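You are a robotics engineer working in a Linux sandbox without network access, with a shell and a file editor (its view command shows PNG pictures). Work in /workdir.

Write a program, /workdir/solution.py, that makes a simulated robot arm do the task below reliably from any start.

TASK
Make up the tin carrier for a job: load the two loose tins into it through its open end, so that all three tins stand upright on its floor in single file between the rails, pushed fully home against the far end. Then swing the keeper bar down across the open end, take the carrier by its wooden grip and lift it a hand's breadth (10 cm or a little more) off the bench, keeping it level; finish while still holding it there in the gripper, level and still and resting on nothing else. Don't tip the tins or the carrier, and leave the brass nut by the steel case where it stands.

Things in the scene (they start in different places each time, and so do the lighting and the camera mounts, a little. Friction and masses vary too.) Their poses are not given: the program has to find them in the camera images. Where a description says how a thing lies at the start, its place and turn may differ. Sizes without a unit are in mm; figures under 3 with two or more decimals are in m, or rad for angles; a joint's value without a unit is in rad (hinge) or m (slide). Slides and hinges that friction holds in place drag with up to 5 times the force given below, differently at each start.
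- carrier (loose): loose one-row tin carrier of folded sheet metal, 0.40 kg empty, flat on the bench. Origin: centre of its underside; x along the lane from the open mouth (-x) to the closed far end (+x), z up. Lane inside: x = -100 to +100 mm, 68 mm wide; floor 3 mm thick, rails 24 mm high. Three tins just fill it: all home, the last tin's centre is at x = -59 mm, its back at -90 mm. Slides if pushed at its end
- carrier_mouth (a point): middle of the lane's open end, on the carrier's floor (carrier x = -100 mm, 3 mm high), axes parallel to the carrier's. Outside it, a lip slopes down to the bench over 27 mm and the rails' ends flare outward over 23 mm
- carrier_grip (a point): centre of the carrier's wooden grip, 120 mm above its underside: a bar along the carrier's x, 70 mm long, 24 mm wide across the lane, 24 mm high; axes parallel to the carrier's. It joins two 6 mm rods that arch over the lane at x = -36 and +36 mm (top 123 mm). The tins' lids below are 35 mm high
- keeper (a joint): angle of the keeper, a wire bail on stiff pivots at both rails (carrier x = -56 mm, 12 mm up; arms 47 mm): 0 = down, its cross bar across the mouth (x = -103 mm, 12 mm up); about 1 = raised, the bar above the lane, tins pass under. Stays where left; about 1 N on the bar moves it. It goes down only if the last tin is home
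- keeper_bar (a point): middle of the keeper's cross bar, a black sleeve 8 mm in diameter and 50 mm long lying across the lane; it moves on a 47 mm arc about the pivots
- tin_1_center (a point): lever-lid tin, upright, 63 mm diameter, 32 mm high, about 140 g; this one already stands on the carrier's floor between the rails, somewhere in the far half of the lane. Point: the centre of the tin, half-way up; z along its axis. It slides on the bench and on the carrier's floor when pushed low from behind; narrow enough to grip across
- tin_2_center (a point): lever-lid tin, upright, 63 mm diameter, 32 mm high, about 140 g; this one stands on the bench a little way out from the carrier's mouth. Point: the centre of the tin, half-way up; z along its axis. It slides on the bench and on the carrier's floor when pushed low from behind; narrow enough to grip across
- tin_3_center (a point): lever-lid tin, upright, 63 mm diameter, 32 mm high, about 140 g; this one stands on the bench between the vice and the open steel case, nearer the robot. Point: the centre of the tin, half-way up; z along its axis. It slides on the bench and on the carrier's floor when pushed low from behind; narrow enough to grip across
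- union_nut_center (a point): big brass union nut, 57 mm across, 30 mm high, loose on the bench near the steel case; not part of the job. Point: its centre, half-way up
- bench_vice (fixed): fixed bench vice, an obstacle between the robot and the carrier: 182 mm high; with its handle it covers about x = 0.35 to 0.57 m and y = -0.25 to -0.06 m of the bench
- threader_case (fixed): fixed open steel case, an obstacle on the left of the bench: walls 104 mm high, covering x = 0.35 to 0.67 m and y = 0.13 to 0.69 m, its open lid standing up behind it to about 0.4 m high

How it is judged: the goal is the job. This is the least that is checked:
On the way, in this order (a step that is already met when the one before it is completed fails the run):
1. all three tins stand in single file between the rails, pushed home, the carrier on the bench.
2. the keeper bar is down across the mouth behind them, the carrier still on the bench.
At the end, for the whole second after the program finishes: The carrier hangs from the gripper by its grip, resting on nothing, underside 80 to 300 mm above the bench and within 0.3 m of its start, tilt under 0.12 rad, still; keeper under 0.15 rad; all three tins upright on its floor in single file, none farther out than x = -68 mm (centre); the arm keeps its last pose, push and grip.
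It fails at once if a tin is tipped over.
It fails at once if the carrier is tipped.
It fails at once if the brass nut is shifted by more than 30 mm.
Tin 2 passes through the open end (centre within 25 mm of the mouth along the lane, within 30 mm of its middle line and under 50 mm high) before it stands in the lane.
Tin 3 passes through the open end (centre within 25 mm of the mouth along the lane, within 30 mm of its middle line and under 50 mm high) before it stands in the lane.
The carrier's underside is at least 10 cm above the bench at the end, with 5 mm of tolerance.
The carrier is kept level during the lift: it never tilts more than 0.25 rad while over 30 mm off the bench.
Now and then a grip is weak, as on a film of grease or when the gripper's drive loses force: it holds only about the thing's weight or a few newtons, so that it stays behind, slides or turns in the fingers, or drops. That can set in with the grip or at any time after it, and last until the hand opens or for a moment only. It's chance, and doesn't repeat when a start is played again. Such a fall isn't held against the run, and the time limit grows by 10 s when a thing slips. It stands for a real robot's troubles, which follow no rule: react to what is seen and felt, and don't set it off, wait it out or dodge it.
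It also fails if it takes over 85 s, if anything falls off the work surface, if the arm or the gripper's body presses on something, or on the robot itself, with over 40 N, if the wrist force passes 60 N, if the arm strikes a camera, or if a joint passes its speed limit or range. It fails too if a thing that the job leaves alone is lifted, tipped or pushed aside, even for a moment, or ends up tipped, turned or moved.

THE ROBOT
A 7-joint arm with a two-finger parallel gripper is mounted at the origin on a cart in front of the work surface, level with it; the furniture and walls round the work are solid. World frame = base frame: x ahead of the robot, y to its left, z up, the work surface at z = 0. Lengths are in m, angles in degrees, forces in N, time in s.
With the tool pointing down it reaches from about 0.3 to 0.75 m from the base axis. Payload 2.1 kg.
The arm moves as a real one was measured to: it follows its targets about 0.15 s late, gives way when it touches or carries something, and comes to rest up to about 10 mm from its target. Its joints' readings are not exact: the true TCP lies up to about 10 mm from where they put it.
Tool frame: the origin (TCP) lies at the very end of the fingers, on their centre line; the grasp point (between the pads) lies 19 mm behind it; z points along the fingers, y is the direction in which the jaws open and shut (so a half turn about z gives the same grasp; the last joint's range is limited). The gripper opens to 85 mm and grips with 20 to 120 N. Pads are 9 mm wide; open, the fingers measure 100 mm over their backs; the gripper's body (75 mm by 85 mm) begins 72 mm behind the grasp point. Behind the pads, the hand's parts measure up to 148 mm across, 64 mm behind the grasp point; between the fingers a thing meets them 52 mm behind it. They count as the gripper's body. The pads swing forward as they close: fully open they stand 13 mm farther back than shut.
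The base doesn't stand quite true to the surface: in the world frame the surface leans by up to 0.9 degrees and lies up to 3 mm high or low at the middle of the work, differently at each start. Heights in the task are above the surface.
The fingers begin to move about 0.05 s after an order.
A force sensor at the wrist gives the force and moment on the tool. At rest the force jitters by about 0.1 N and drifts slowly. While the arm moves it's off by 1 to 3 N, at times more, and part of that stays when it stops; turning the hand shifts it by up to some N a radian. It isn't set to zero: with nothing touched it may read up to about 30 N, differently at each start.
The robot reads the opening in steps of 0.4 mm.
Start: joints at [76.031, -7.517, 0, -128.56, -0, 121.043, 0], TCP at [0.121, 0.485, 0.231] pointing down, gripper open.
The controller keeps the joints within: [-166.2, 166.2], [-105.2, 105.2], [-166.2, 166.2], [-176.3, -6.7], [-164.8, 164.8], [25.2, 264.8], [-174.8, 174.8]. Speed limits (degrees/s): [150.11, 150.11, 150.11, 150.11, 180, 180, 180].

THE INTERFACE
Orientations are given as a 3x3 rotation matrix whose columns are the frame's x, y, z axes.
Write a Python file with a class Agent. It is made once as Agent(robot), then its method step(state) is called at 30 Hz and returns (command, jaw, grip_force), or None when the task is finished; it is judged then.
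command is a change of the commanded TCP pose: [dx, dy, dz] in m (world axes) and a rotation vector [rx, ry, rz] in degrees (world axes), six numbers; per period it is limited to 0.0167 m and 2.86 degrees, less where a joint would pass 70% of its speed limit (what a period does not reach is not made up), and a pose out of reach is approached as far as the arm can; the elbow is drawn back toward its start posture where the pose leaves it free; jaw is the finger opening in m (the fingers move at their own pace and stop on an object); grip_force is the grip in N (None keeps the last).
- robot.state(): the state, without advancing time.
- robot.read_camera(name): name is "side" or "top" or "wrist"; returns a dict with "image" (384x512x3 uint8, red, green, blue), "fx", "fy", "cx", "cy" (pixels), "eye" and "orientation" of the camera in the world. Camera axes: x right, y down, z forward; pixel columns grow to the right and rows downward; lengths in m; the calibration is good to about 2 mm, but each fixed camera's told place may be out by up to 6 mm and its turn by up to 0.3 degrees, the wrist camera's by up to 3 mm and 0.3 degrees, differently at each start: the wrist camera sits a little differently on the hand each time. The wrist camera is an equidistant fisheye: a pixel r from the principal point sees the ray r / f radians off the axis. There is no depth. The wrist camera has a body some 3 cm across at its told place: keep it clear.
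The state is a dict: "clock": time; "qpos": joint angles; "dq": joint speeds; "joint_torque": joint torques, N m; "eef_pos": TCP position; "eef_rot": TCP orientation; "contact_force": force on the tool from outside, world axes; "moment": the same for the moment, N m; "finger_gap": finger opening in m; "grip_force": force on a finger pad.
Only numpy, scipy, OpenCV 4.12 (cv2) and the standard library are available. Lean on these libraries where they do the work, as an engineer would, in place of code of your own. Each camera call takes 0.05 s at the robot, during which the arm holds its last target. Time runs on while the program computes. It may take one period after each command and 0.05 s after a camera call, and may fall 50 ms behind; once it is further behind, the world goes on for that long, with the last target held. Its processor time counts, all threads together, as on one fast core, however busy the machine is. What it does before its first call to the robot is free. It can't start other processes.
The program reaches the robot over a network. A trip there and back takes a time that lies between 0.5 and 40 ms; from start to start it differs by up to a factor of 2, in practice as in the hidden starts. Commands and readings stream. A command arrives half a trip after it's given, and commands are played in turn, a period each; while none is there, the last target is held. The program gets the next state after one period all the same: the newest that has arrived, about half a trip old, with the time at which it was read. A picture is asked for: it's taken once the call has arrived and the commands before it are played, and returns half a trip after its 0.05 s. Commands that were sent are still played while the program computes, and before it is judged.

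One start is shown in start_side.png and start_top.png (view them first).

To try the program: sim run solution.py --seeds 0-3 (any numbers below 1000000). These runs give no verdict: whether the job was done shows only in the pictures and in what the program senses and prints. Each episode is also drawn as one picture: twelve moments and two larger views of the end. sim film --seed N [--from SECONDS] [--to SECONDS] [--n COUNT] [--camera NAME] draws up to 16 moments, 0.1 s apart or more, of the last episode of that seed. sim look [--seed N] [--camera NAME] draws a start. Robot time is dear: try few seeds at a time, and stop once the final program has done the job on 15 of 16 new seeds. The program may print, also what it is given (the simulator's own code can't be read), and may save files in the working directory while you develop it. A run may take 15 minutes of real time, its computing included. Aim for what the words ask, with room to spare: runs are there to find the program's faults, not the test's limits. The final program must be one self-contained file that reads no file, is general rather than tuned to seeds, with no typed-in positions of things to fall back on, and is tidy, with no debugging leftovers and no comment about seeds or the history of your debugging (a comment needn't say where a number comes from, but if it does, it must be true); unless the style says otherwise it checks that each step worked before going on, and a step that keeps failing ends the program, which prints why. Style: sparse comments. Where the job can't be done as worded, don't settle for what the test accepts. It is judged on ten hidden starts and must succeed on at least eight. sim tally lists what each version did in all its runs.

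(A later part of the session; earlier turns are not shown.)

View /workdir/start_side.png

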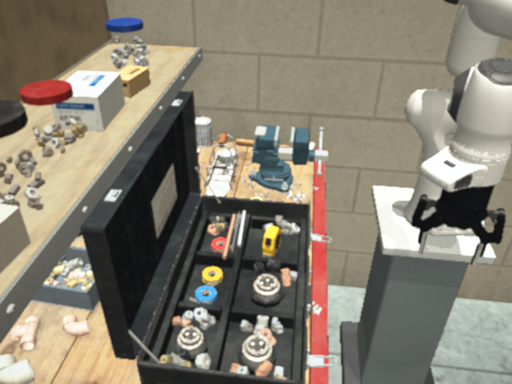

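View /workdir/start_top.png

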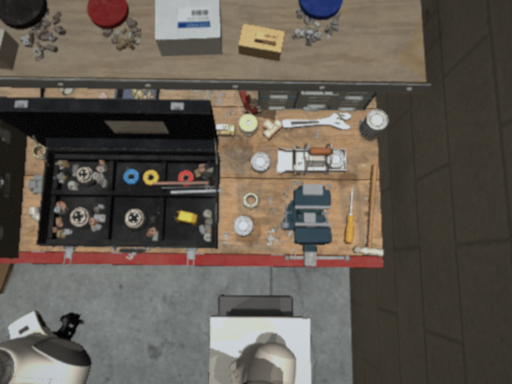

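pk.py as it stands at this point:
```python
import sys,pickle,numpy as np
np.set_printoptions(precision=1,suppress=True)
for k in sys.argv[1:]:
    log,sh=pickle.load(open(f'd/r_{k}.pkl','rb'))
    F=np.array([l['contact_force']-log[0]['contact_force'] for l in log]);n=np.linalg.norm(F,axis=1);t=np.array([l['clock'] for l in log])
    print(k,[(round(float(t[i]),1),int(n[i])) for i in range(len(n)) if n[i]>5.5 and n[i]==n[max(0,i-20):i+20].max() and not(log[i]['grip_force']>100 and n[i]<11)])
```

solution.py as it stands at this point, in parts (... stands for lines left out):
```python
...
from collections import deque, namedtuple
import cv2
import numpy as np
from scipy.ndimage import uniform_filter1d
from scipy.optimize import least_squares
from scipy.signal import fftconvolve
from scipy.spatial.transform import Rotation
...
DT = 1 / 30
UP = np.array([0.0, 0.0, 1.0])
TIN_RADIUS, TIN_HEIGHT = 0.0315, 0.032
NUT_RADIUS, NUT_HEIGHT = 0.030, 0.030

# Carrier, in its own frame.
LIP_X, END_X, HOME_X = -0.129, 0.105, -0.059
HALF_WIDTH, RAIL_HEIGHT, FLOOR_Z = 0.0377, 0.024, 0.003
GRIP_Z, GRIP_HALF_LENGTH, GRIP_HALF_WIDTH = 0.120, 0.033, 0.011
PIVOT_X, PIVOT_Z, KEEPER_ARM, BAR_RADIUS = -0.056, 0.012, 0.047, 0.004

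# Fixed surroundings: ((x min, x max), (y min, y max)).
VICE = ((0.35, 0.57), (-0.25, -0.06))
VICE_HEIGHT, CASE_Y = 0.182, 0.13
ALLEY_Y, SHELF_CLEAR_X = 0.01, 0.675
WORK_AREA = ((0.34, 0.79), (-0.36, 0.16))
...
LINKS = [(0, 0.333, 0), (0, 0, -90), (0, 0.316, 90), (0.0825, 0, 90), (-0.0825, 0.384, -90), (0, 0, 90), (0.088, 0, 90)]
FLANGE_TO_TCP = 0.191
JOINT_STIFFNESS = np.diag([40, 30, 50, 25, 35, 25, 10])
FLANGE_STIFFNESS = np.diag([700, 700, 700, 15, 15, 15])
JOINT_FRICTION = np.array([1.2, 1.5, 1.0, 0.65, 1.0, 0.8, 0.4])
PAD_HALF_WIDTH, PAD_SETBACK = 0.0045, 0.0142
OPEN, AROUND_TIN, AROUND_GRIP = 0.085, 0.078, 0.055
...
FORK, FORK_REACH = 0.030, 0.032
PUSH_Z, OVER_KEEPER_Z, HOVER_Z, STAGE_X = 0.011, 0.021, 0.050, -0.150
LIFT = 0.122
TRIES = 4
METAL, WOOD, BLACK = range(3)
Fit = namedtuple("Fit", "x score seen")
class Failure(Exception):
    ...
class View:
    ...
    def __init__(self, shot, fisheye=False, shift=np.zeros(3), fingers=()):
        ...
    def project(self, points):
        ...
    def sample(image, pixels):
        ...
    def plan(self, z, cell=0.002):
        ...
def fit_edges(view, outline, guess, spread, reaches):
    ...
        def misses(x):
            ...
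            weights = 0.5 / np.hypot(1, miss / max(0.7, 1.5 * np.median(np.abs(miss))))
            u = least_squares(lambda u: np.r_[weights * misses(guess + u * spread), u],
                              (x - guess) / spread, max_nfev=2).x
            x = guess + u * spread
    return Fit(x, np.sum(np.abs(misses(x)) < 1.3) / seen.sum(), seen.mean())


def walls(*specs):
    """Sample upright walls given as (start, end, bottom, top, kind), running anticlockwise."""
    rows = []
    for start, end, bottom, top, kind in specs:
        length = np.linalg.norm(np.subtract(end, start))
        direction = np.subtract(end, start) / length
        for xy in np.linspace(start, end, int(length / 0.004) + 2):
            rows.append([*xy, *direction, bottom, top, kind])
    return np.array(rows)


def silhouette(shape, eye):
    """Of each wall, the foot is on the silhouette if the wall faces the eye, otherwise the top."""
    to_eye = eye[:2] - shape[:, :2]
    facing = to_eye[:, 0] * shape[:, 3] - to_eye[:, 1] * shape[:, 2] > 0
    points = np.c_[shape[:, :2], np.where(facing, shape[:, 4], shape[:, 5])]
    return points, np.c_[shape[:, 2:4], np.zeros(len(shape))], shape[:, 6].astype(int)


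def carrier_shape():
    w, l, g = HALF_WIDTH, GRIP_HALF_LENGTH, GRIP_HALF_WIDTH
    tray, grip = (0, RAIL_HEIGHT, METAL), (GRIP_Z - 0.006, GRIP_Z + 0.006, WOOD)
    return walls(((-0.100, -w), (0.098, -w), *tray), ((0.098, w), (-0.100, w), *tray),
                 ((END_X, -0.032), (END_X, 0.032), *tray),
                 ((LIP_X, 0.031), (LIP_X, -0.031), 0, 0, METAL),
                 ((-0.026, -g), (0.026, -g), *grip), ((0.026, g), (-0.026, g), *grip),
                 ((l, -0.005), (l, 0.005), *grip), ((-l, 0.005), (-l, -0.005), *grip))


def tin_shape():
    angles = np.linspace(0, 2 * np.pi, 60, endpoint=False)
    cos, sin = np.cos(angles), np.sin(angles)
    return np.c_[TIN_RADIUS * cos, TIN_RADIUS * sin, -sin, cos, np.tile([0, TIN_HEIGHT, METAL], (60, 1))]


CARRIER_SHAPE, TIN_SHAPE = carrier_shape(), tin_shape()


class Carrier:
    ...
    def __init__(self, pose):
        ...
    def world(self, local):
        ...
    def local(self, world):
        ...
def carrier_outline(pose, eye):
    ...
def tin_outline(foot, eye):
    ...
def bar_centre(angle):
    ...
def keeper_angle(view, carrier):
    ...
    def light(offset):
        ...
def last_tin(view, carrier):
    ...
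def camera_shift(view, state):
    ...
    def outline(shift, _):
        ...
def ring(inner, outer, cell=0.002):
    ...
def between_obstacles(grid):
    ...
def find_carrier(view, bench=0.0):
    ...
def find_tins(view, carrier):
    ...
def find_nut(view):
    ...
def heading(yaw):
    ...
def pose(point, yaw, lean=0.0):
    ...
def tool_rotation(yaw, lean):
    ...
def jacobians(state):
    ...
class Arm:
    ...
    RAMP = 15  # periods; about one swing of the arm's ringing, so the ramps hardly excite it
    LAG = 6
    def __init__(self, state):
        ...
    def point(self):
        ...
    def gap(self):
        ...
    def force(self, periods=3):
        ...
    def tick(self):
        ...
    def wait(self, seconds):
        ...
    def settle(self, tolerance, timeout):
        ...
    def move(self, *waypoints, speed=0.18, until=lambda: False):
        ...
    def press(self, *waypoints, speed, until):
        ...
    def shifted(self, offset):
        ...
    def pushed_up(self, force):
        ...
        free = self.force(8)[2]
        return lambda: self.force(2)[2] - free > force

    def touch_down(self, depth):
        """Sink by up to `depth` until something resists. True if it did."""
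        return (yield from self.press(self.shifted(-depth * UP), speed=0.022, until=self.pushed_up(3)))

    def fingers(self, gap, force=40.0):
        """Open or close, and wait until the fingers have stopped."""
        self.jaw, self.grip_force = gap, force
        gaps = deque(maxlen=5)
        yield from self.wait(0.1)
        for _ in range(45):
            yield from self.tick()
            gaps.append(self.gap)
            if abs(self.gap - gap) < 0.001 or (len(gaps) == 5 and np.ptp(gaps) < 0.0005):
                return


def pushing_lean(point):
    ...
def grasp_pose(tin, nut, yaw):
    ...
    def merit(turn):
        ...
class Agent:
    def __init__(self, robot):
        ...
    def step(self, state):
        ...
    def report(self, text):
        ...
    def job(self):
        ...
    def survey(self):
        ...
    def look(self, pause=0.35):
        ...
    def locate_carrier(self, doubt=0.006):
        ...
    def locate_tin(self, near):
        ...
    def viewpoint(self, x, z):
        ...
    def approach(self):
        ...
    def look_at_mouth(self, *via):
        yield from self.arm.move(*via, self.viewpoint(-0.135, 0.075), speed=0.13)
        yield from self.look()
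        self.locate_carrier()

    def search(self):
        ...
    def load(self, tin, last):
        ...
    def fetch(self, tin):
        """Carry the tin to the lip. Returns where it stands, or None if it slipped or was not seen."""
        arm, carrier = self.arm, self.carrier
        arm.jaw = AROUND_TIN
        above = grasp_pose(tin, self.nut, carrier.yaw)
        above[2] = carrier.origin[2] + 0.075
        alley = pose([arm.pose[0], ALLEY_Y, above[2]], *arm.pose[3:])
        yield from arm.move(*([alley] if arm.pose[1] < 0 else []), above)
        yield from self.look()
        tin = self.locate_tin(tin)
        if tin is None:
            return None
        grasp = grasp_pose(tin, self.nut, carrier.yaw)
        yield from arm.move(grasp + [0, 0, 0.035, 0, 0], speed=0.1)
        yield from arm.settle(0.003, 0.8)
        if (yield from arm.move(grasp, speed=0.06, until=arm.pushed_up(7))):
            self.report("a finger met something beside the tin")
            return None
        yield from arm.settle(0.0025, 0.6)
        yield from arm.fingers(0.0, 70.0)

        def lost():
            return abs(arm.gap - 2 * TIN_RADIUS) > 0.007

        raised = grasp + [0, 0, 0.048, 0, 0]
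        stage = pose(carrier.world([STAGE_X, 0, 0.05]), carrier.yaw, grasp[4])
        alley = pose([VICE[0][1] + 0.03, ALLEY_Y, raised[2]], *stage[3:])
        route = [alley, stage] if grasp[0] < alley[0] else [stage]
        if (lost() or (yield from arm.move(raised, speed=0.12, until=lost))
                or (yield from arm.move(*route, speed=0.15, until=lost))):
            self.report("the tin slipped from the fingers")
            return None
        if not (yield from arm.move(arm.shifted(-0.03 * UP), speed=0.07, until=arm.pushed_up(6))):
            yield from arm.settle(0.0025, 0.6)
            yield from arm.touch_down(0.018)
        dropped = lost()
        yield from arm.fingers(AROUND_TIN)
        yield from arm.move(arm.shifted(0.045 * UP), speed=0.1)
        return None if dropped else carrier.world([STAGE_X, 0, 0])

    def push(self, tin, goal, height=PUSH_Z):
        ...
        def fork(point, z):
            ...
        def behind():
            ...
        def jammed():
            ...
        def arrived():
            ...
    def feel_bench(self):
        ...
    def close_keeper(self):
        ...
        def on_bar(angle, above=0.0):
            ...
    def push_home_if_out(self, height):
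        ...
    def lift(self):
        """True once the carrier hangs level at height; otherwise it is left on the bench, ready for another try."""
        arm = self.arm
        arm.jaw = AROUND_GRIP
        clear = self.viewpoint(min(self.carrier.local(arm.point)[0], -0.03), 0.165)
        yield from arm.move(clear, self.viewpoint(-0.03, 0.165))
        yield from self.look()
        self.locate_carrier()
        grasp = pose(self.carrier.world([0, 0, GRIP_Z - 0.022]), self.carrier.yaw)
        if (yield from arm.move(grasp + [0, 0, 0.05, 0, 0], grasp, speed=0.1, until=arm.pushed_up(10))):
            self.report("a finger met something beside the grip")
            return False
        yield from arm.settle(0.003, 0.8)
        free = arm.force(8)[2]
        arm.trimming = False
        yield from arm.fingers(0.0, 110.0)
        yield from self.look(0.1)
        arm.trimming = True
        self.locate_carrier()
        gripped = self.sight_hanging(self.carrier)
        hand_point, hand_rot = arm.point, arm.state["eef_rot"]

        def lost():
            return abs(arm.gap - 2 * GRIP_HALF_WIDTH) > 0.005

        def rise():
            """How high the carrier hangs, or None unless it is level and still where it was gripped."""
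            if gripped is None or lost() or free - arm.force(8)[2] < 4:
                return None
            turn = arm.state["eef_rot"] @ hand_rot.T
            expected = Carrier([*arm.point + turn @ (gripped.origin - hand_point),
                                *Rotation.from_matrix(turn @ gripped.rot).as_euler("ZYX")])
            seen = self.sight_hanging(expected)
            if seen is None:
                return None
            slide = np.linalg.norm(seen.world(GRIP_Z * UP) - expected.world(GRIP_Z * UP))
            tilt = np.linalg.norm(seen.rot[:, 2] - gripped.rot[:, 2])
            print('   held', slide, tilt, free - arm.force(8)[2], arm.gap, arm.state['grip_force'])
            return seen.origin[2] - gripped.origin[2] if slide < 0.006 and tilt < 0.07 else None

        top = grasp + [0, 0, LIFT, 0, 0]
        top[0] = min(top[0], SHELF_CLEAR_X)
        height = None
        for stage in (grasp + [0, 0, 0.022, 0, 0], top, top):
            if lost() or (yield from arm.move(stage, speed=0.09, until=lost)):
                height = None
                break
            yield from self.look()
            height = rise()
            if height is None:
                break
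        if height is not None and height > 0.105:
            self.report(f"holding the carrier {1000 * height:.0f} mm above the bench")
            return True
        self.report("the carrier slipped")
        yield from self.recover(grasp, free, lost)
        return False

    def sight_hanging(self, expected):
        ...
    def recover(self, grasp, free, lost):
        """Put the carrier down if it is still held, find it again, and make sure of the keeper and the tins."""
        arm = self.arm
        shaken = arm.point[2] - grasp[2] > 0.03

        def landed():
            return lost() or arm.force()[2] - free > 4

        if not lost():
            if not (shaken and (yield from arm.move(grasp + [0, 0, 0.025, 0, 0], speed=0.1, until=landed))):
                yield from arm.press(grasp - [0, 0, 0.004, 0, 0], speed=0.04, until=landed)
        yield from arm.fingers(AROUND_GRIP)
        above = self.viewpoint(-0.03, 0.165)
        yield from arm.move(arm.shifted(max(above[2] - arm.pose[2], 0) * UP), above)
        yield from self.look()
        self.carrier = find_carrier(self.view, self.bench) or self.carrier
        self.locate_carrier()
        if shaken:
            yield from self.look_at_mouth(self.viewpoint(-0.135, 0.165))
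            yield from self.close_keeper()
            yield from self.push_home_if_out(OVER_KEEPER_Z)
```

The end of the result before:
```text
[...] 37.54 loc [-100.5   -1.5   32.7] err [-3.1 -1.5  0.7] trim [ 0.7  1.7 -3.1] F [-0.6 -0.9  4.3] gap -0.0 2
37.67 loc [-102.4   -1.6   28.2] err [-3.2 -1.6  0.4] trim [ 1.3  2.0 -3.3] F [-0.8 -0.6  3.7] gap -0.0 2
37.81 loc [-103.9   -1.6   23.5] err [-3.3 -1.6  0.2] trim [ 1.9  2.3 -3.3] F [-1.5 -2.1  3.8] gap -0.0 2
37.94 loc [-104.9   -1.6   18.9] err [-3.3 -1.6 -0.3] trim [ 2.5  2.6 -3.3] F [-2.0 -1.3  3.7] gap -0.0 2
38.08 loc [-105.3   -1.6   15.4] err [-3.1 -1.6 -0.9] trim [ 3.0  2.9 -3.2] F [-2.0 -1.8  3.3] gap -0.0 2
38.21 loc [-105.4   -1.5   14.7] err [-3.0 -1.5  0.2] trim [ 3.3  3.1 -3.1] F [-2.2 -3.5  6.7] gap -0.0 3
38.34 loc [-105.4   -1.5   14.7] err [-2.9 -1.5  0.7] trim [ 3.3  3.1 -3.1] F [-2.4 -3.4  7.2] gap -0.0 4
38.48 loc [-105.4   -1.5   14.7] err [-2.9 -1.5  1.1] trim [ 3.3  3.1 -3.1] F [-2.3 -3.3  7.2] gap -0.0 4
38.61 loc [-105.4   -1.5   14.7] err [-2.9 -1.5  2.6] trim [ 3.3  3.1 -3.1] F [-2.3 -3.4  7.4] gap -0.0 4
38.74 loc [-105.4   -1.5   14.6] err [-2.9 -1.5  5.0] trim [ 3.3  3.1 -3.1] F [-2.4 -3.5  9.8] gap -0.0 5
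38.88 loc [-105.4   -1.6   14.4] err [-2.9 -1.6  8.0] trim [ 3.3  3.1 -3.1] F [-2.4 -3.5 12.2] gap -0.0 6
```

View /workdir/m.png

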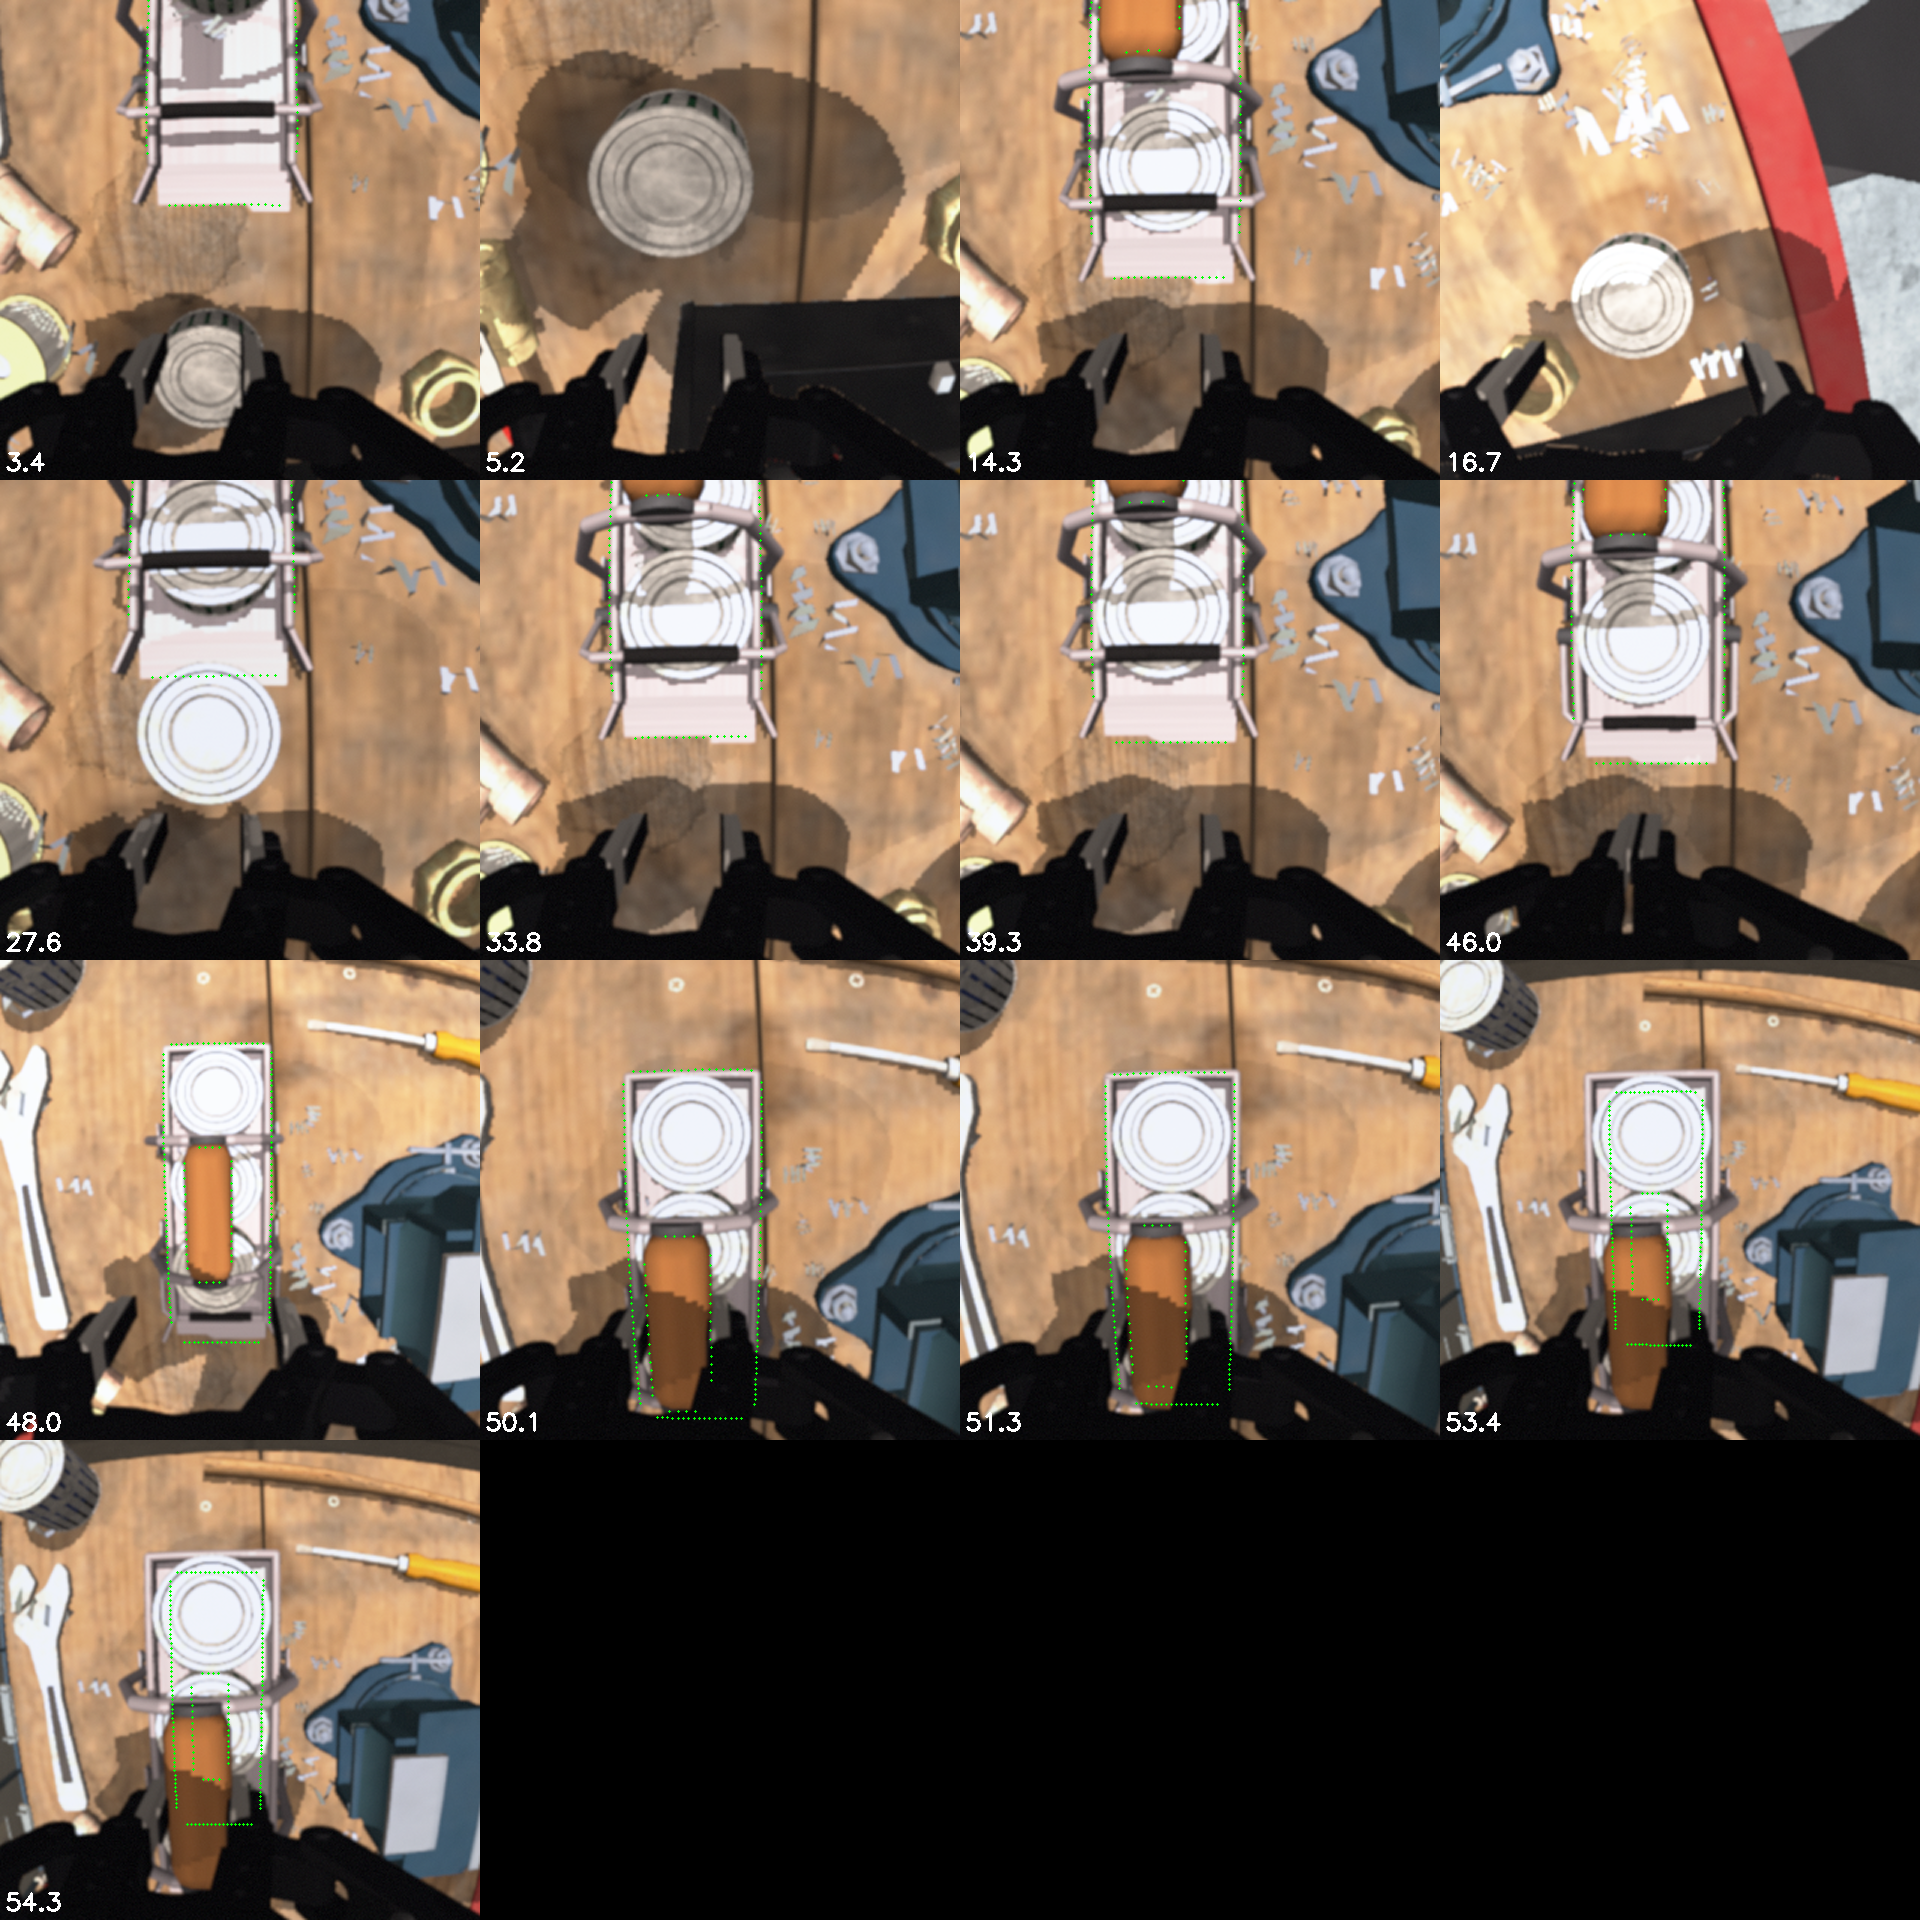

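```bash
cd /workdir; python3 - <<'E'
s=open('solution.py').read()
def rep(a,b):
    global s
    assert s.count(a)==1,a
    s=s.replace(a,b)
old=s[s.index("def walls("):s.index("def silhouette")]
rep(old,'''def wall(start, end, bottom, top, kind, count):
    """Points along an upright wall, as rows of x, y, direction x, direction y, bottom, top, kind."""
    direction = np.subtract(end, start) / np.linalg.norm(np.subtract(end, start))
    return np.c_[np.linspace(start, end, count), np.tile([*direction, bottom, top, kind], (count, 1))]


''')
old=s[s.index("def carrier_shape"):s.index("def tin_shape")]
rep(old,'''def carrier_shape():
    w, half, g = HALF_WIDTH, GRIP_HALF_LENGTH, GRIP_HALF_WIDTH
    tray, grip = (0, RAIL_HEIGHT, METAL), (GRIP_Z - 0.006, GRIP_Z + 0.006, WOOD)
    (x0, y0), (x1, y1) = FLARE
    return np.vstack([
        wall((-0.097, -w), (0.098, -w), *tray, 45), wall((0.098, w), (-0.097, w), *tray, 45),
        wall((x1, -y1), (x0, -y0), *tray, 8), wall((x0, y0), (x1, y1), *tray, 8),
        wall((END_X, -0.032), (END_X, 0.032), *tray, 16),
        wall((LIP_X, 0.031), (LIP_X, -0.031), 0, 0, METAL, 10),
        wall((-0.026, -g), (0.026, -g), *grip, 14), wall((0.026, g), (-0.026, g), *grip, 14),
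        wall((half, -0.005), (half, 0.005), *grip, 8), wall((-half, 0.005), (-half, -0.005), *grip, 8)])


''')
rep("PIVOT_X, PIVOT_Z, KEEPER","FLARE = ((-0.104, 0.0385), (-0.119, 0.045))\nPIVOT_X, PIVOT_Z, KEEPER")
rep("self.viewpoint(-0.135, 0.075)","self.viewpoint(-0.12, 0.09)")
rep("self.viewpoint(-0.135, 0.165)","self.viewpoint(-0.12, 0.165)")
rep('''    def fingers(self, gap, force=40.0):
        """Open or close, and wait until the fingers have stopped."""
''','''    def grip(self, width, force):
        """Close gently on a thing about `width` wide, then squeeze."""
        self.grip_force = 25.0
        for self.jaw in np.arange(min(self.gap, width + 0.012), width - 0.006, -0.0012):
            yield from self.tick()
        yield from self.fingers(0.0, force)

    def fingers(self, gap, force=40.0):
        """Open or close, and wait until the fingers have stopped."""
''')
rep("arm.fingers(0.0, 70.0)","arm.grip(2 * TIN_RADIUS, 60.0)")
rep("arm.fingers(0.0, 110.0)","arm.grip(2 * GRIP_HALF_WIDTH, 110.0)")
open('solution.py','w').write(s)
E
cat > t7.py <<'E'
import pickle,sys
from solution import *
np.set_printoptions(precision=2,suppress=True,linewidth=200)
groups=dict(rail=slice(0,90),flareR=slice(90,98),flareL=slice(98,106),end=slice(106,122),lip=slice(122,132),gside=slice(132,160),gfar=slice(160,168),gnear=slice(168,176))
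def fingers(s): return [tuple(s['eef_pos']+s['eef_rot']@[0,sd*(s['finger_gap']/2+.004),z] for z in (0,-.04)) for sd in(-1,1)]
print(list(groups))
for k in sys.argv[1:]:
  log,sh=pickle.load(open(f'd/r_{k}.pkl','rb'))
  for n,c,s,car,shift in sh:
    if n!='wrist' or car is None: continue
    nxt=[l['car'] for l in log if l['clock']>s['clock']]
    if not nxt or np.allclose(nxt[0],car): continue
    v=View(c,True,shift,fingers(s));g=np.r_[nxt[0][:4],0,0]
    ft=fit_edges(v,carrier_outline,g,[.006,.006,.002,.03,.006,.006],(12,8,4,3))
    P,T,K=carrier_outline(ft.x,v.eye);px=v.project(P);al=v.project(P+1e-4*T)-px;sc=np.linalg.norm(al,axis=1);nn=al[:,::-1]*[-1,1]/sc[:,None]
    st=np.arange(-5,5,.1);a=lambda o:v.sample(v.maps,px[:,None]+(st+o)[:,None]*nn[:,None])[np.arange(len(P)),:,K]
    gr=cv2.GaussianBlur(a(1)-a(-1),(21,1),4);ok=(gr.max(1)>.03)&(v.sample(v.clear,px[None])[0]>.99);d=st[gr.argmax(1)]/sc*.1
    C=Carrier(ft.x);lt=last_tin(v,C) if 12<s['clock'] and -.15<C.local(s['eef_pos'])[0]<-.1 else None
    print(k,'%.1f'%s['clock'],(ft.x-g)[:3]*1e3,'%.2f'%ft.score,np.array([np.median(d[sl][ok[sl]]) if ok[sl].sum()>2 else np.nan for sl in groups.values()]))
E
python3 t7.py 1954 2896 5547 11234 1271
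```

```text
['rail', 'flareR', 'flareL', 'end', 'lip', 'gside', 'gfar', 'gnear']
1954 3.4 [ 0.27  0.87 -1.02] 0.65 [ 0.28 -0.87 -0.66   nan -0.85   nan   nan   nan]
lid 0.45 -0.064 -0.002
1954 14.3 [ 0.05  1.77 -0.09] 0.69 [ 0.23 -0.31 -0.36   nan -1.86  0.5    nan  0.02]
lid 0.49 -0.063 0.0
1954 33.8 [ 0.04  0.15 -0.26] 0.70 [ 0.08 -0.92 -0.86   nan -0.3    nan   nan -0.05]
lid 0.48 -0.061 0.0
1954 39.3 [-0.22 -1.32  0.73] 0.61 [-0.04 -0.08 -0.35   nan  1.05   nan   nan -1.1 ]
lid 0.58 -0.062 0.0
1954 46.0 [ 0.04 -0.6  -0.05] 0.77 [-0.    0.16 -0.08   nan  1.02  0.18   nan -0.09]
1954 48.0 [ 0.08 -0.1  -0.04] 0.74 [ 0.43   nan  2.04 -0.21   nan -0.26  1.35  0.08]
1954 50.1 [0.  0.1 0.3] 0.79 [ 0.08   nan   nan  0.04   nan -0.06 -0.13   nan]
2896 3.5 [ 0.17 -0.03  0.17] 0.70 [ 0.24  0.07 -0.04   nan -0.     nan   nan   nan]
lid 0.38 -0.066 -0.002
2896 13.9 [0.01 0.03 0.1 ] 0.67 [-0.08  0.17 -0.17   nan -0.    0.1    nan  0.02]
lid 0.42 -0.059 -0.001
2896 33.5 [ 0.   -0.2   0.44] 0.67 [-0.   -0.04 -0.2    nan  0.09   nan   nan -0.58]
lid 0.46 -0.059 -0.001
2896 40.5 [-0.02  0.02  0.1 ] 0.68 [ 0.08  0.17  0.17   nan -0.04  0.05   nan  0.09]
2896 42.6 [0.05 0.17 0.76] 0.73 [ 0.21   nan  2.43 -0.1  -3.33  0.08  0.3   0.76]
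2896 44.7 [0.04 0.12 0.31] 0.63 [-0.     nan   nan  0.08   nan -0.75 -2.36   nan]
5547 3.4 [-0.16  0.12 -0.22] 0.75 [ 0.3  -0.15 -0.26   nan -0.08   nan   nan   nan]
lid 0.43 -0.066 -0.001
5547 13.9 [ 0.07 -0.1   0.89] 0.71 [ 0.45  0.51  0.36   nan -0.21  1.51   nan  0.18]
lid 0.46 -0.059 -0.001
5547 34.0 [ 0.06 -0.17  1.32] 0.75 [ 0.42  0.04  0.     nan -0.     nan   nan  0.02]
lid 0.53 -0.059 -0.001
5547 41.0 [ 0.21 -0.1   1.28] 0.75 [ 0.42  0.59  0.73   nan -0.17  1.24   nan  0.26]
5547 43.0 [-0.05  0.99  2.27] 0.63 [ 0.86   nan  2.64  0.31 -2.21  0.23 -0.89  2.32]
5547 45.2 [-0.12  0.24  1.75] 0.68 [0.33  nan  nan 0.04  nan 0.28  nan  nan]
11234 3.5 [-0.07 -0.13  0.48] 0.76 [0.08 0.07 0.19  nan 0.08  nan  nan  nan]
lid 0.5 -0.067 -0.001
11234 13.6 [-0.09 -0.27  0.65] 0.78 [-0.04 -0.19 -0.     nan  0.25  0.55   nan -0.17]
lid 0.58 -0.059 0.0
11234 32.5 [-0.1  -0.44  0.8 ] 0.69 [-0.   -0.11  0.     nan  0.08   nan   nan -1.36]
lid 0.66 -0.06 0.0
11234 39.0 [-0.   -0.25  0.48] 0.82 [ 0.07  0.04 -0.04   nan  0.17  0.06   nan -0.13]
11234 41.0 [0.07 0.03 0.08] 0.71 [ 0.43   nan  1.68 -0.21 -2.54 -0.12  1.23  0.26]
11234 43.2 [-0.    0.17  0.56] 0.80 [-0.     nan   nan  0.16   nan -0.25 -0.37   nan]
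1271 3.4 [-0.12 -0.03  0.11] 0.77 [ 0.09 -0.04  0.08   nan -0.04   nan   nan   nan]
lid 0.33 -0.067 0.0
1271 13.9 [ 0.   -0.08  0.62] 0.73 [ 0.08  0.12  0.04   nan -0.08  0.31   nan  0.04]
lid 0.4 -0.06 0.001
1271 34.2 [ 0.03 -0.34  0.96] 0.74 [ 0.08 -0.19 -0.2    nan  0.17   nan   nan -0.27]
lid 0.49 -0.06 0.001
1271 41.0 [ 0.03 -0.08  0.65] 0.75 [ 0.16  0.43  0.28   nan -0.09  0.1    nan  0.13]
1271 43.0 [0.04 0.44 1.41] 0.70 [ 0.64   nan  0.99 -0.   -3.09  0.07  0.04  1.24]
1271 46.2 [-0.04  0.16  0.84] 0.66 [ 0.13   nan   nan  0.12   nan -1.06 -2.65   nan]
```

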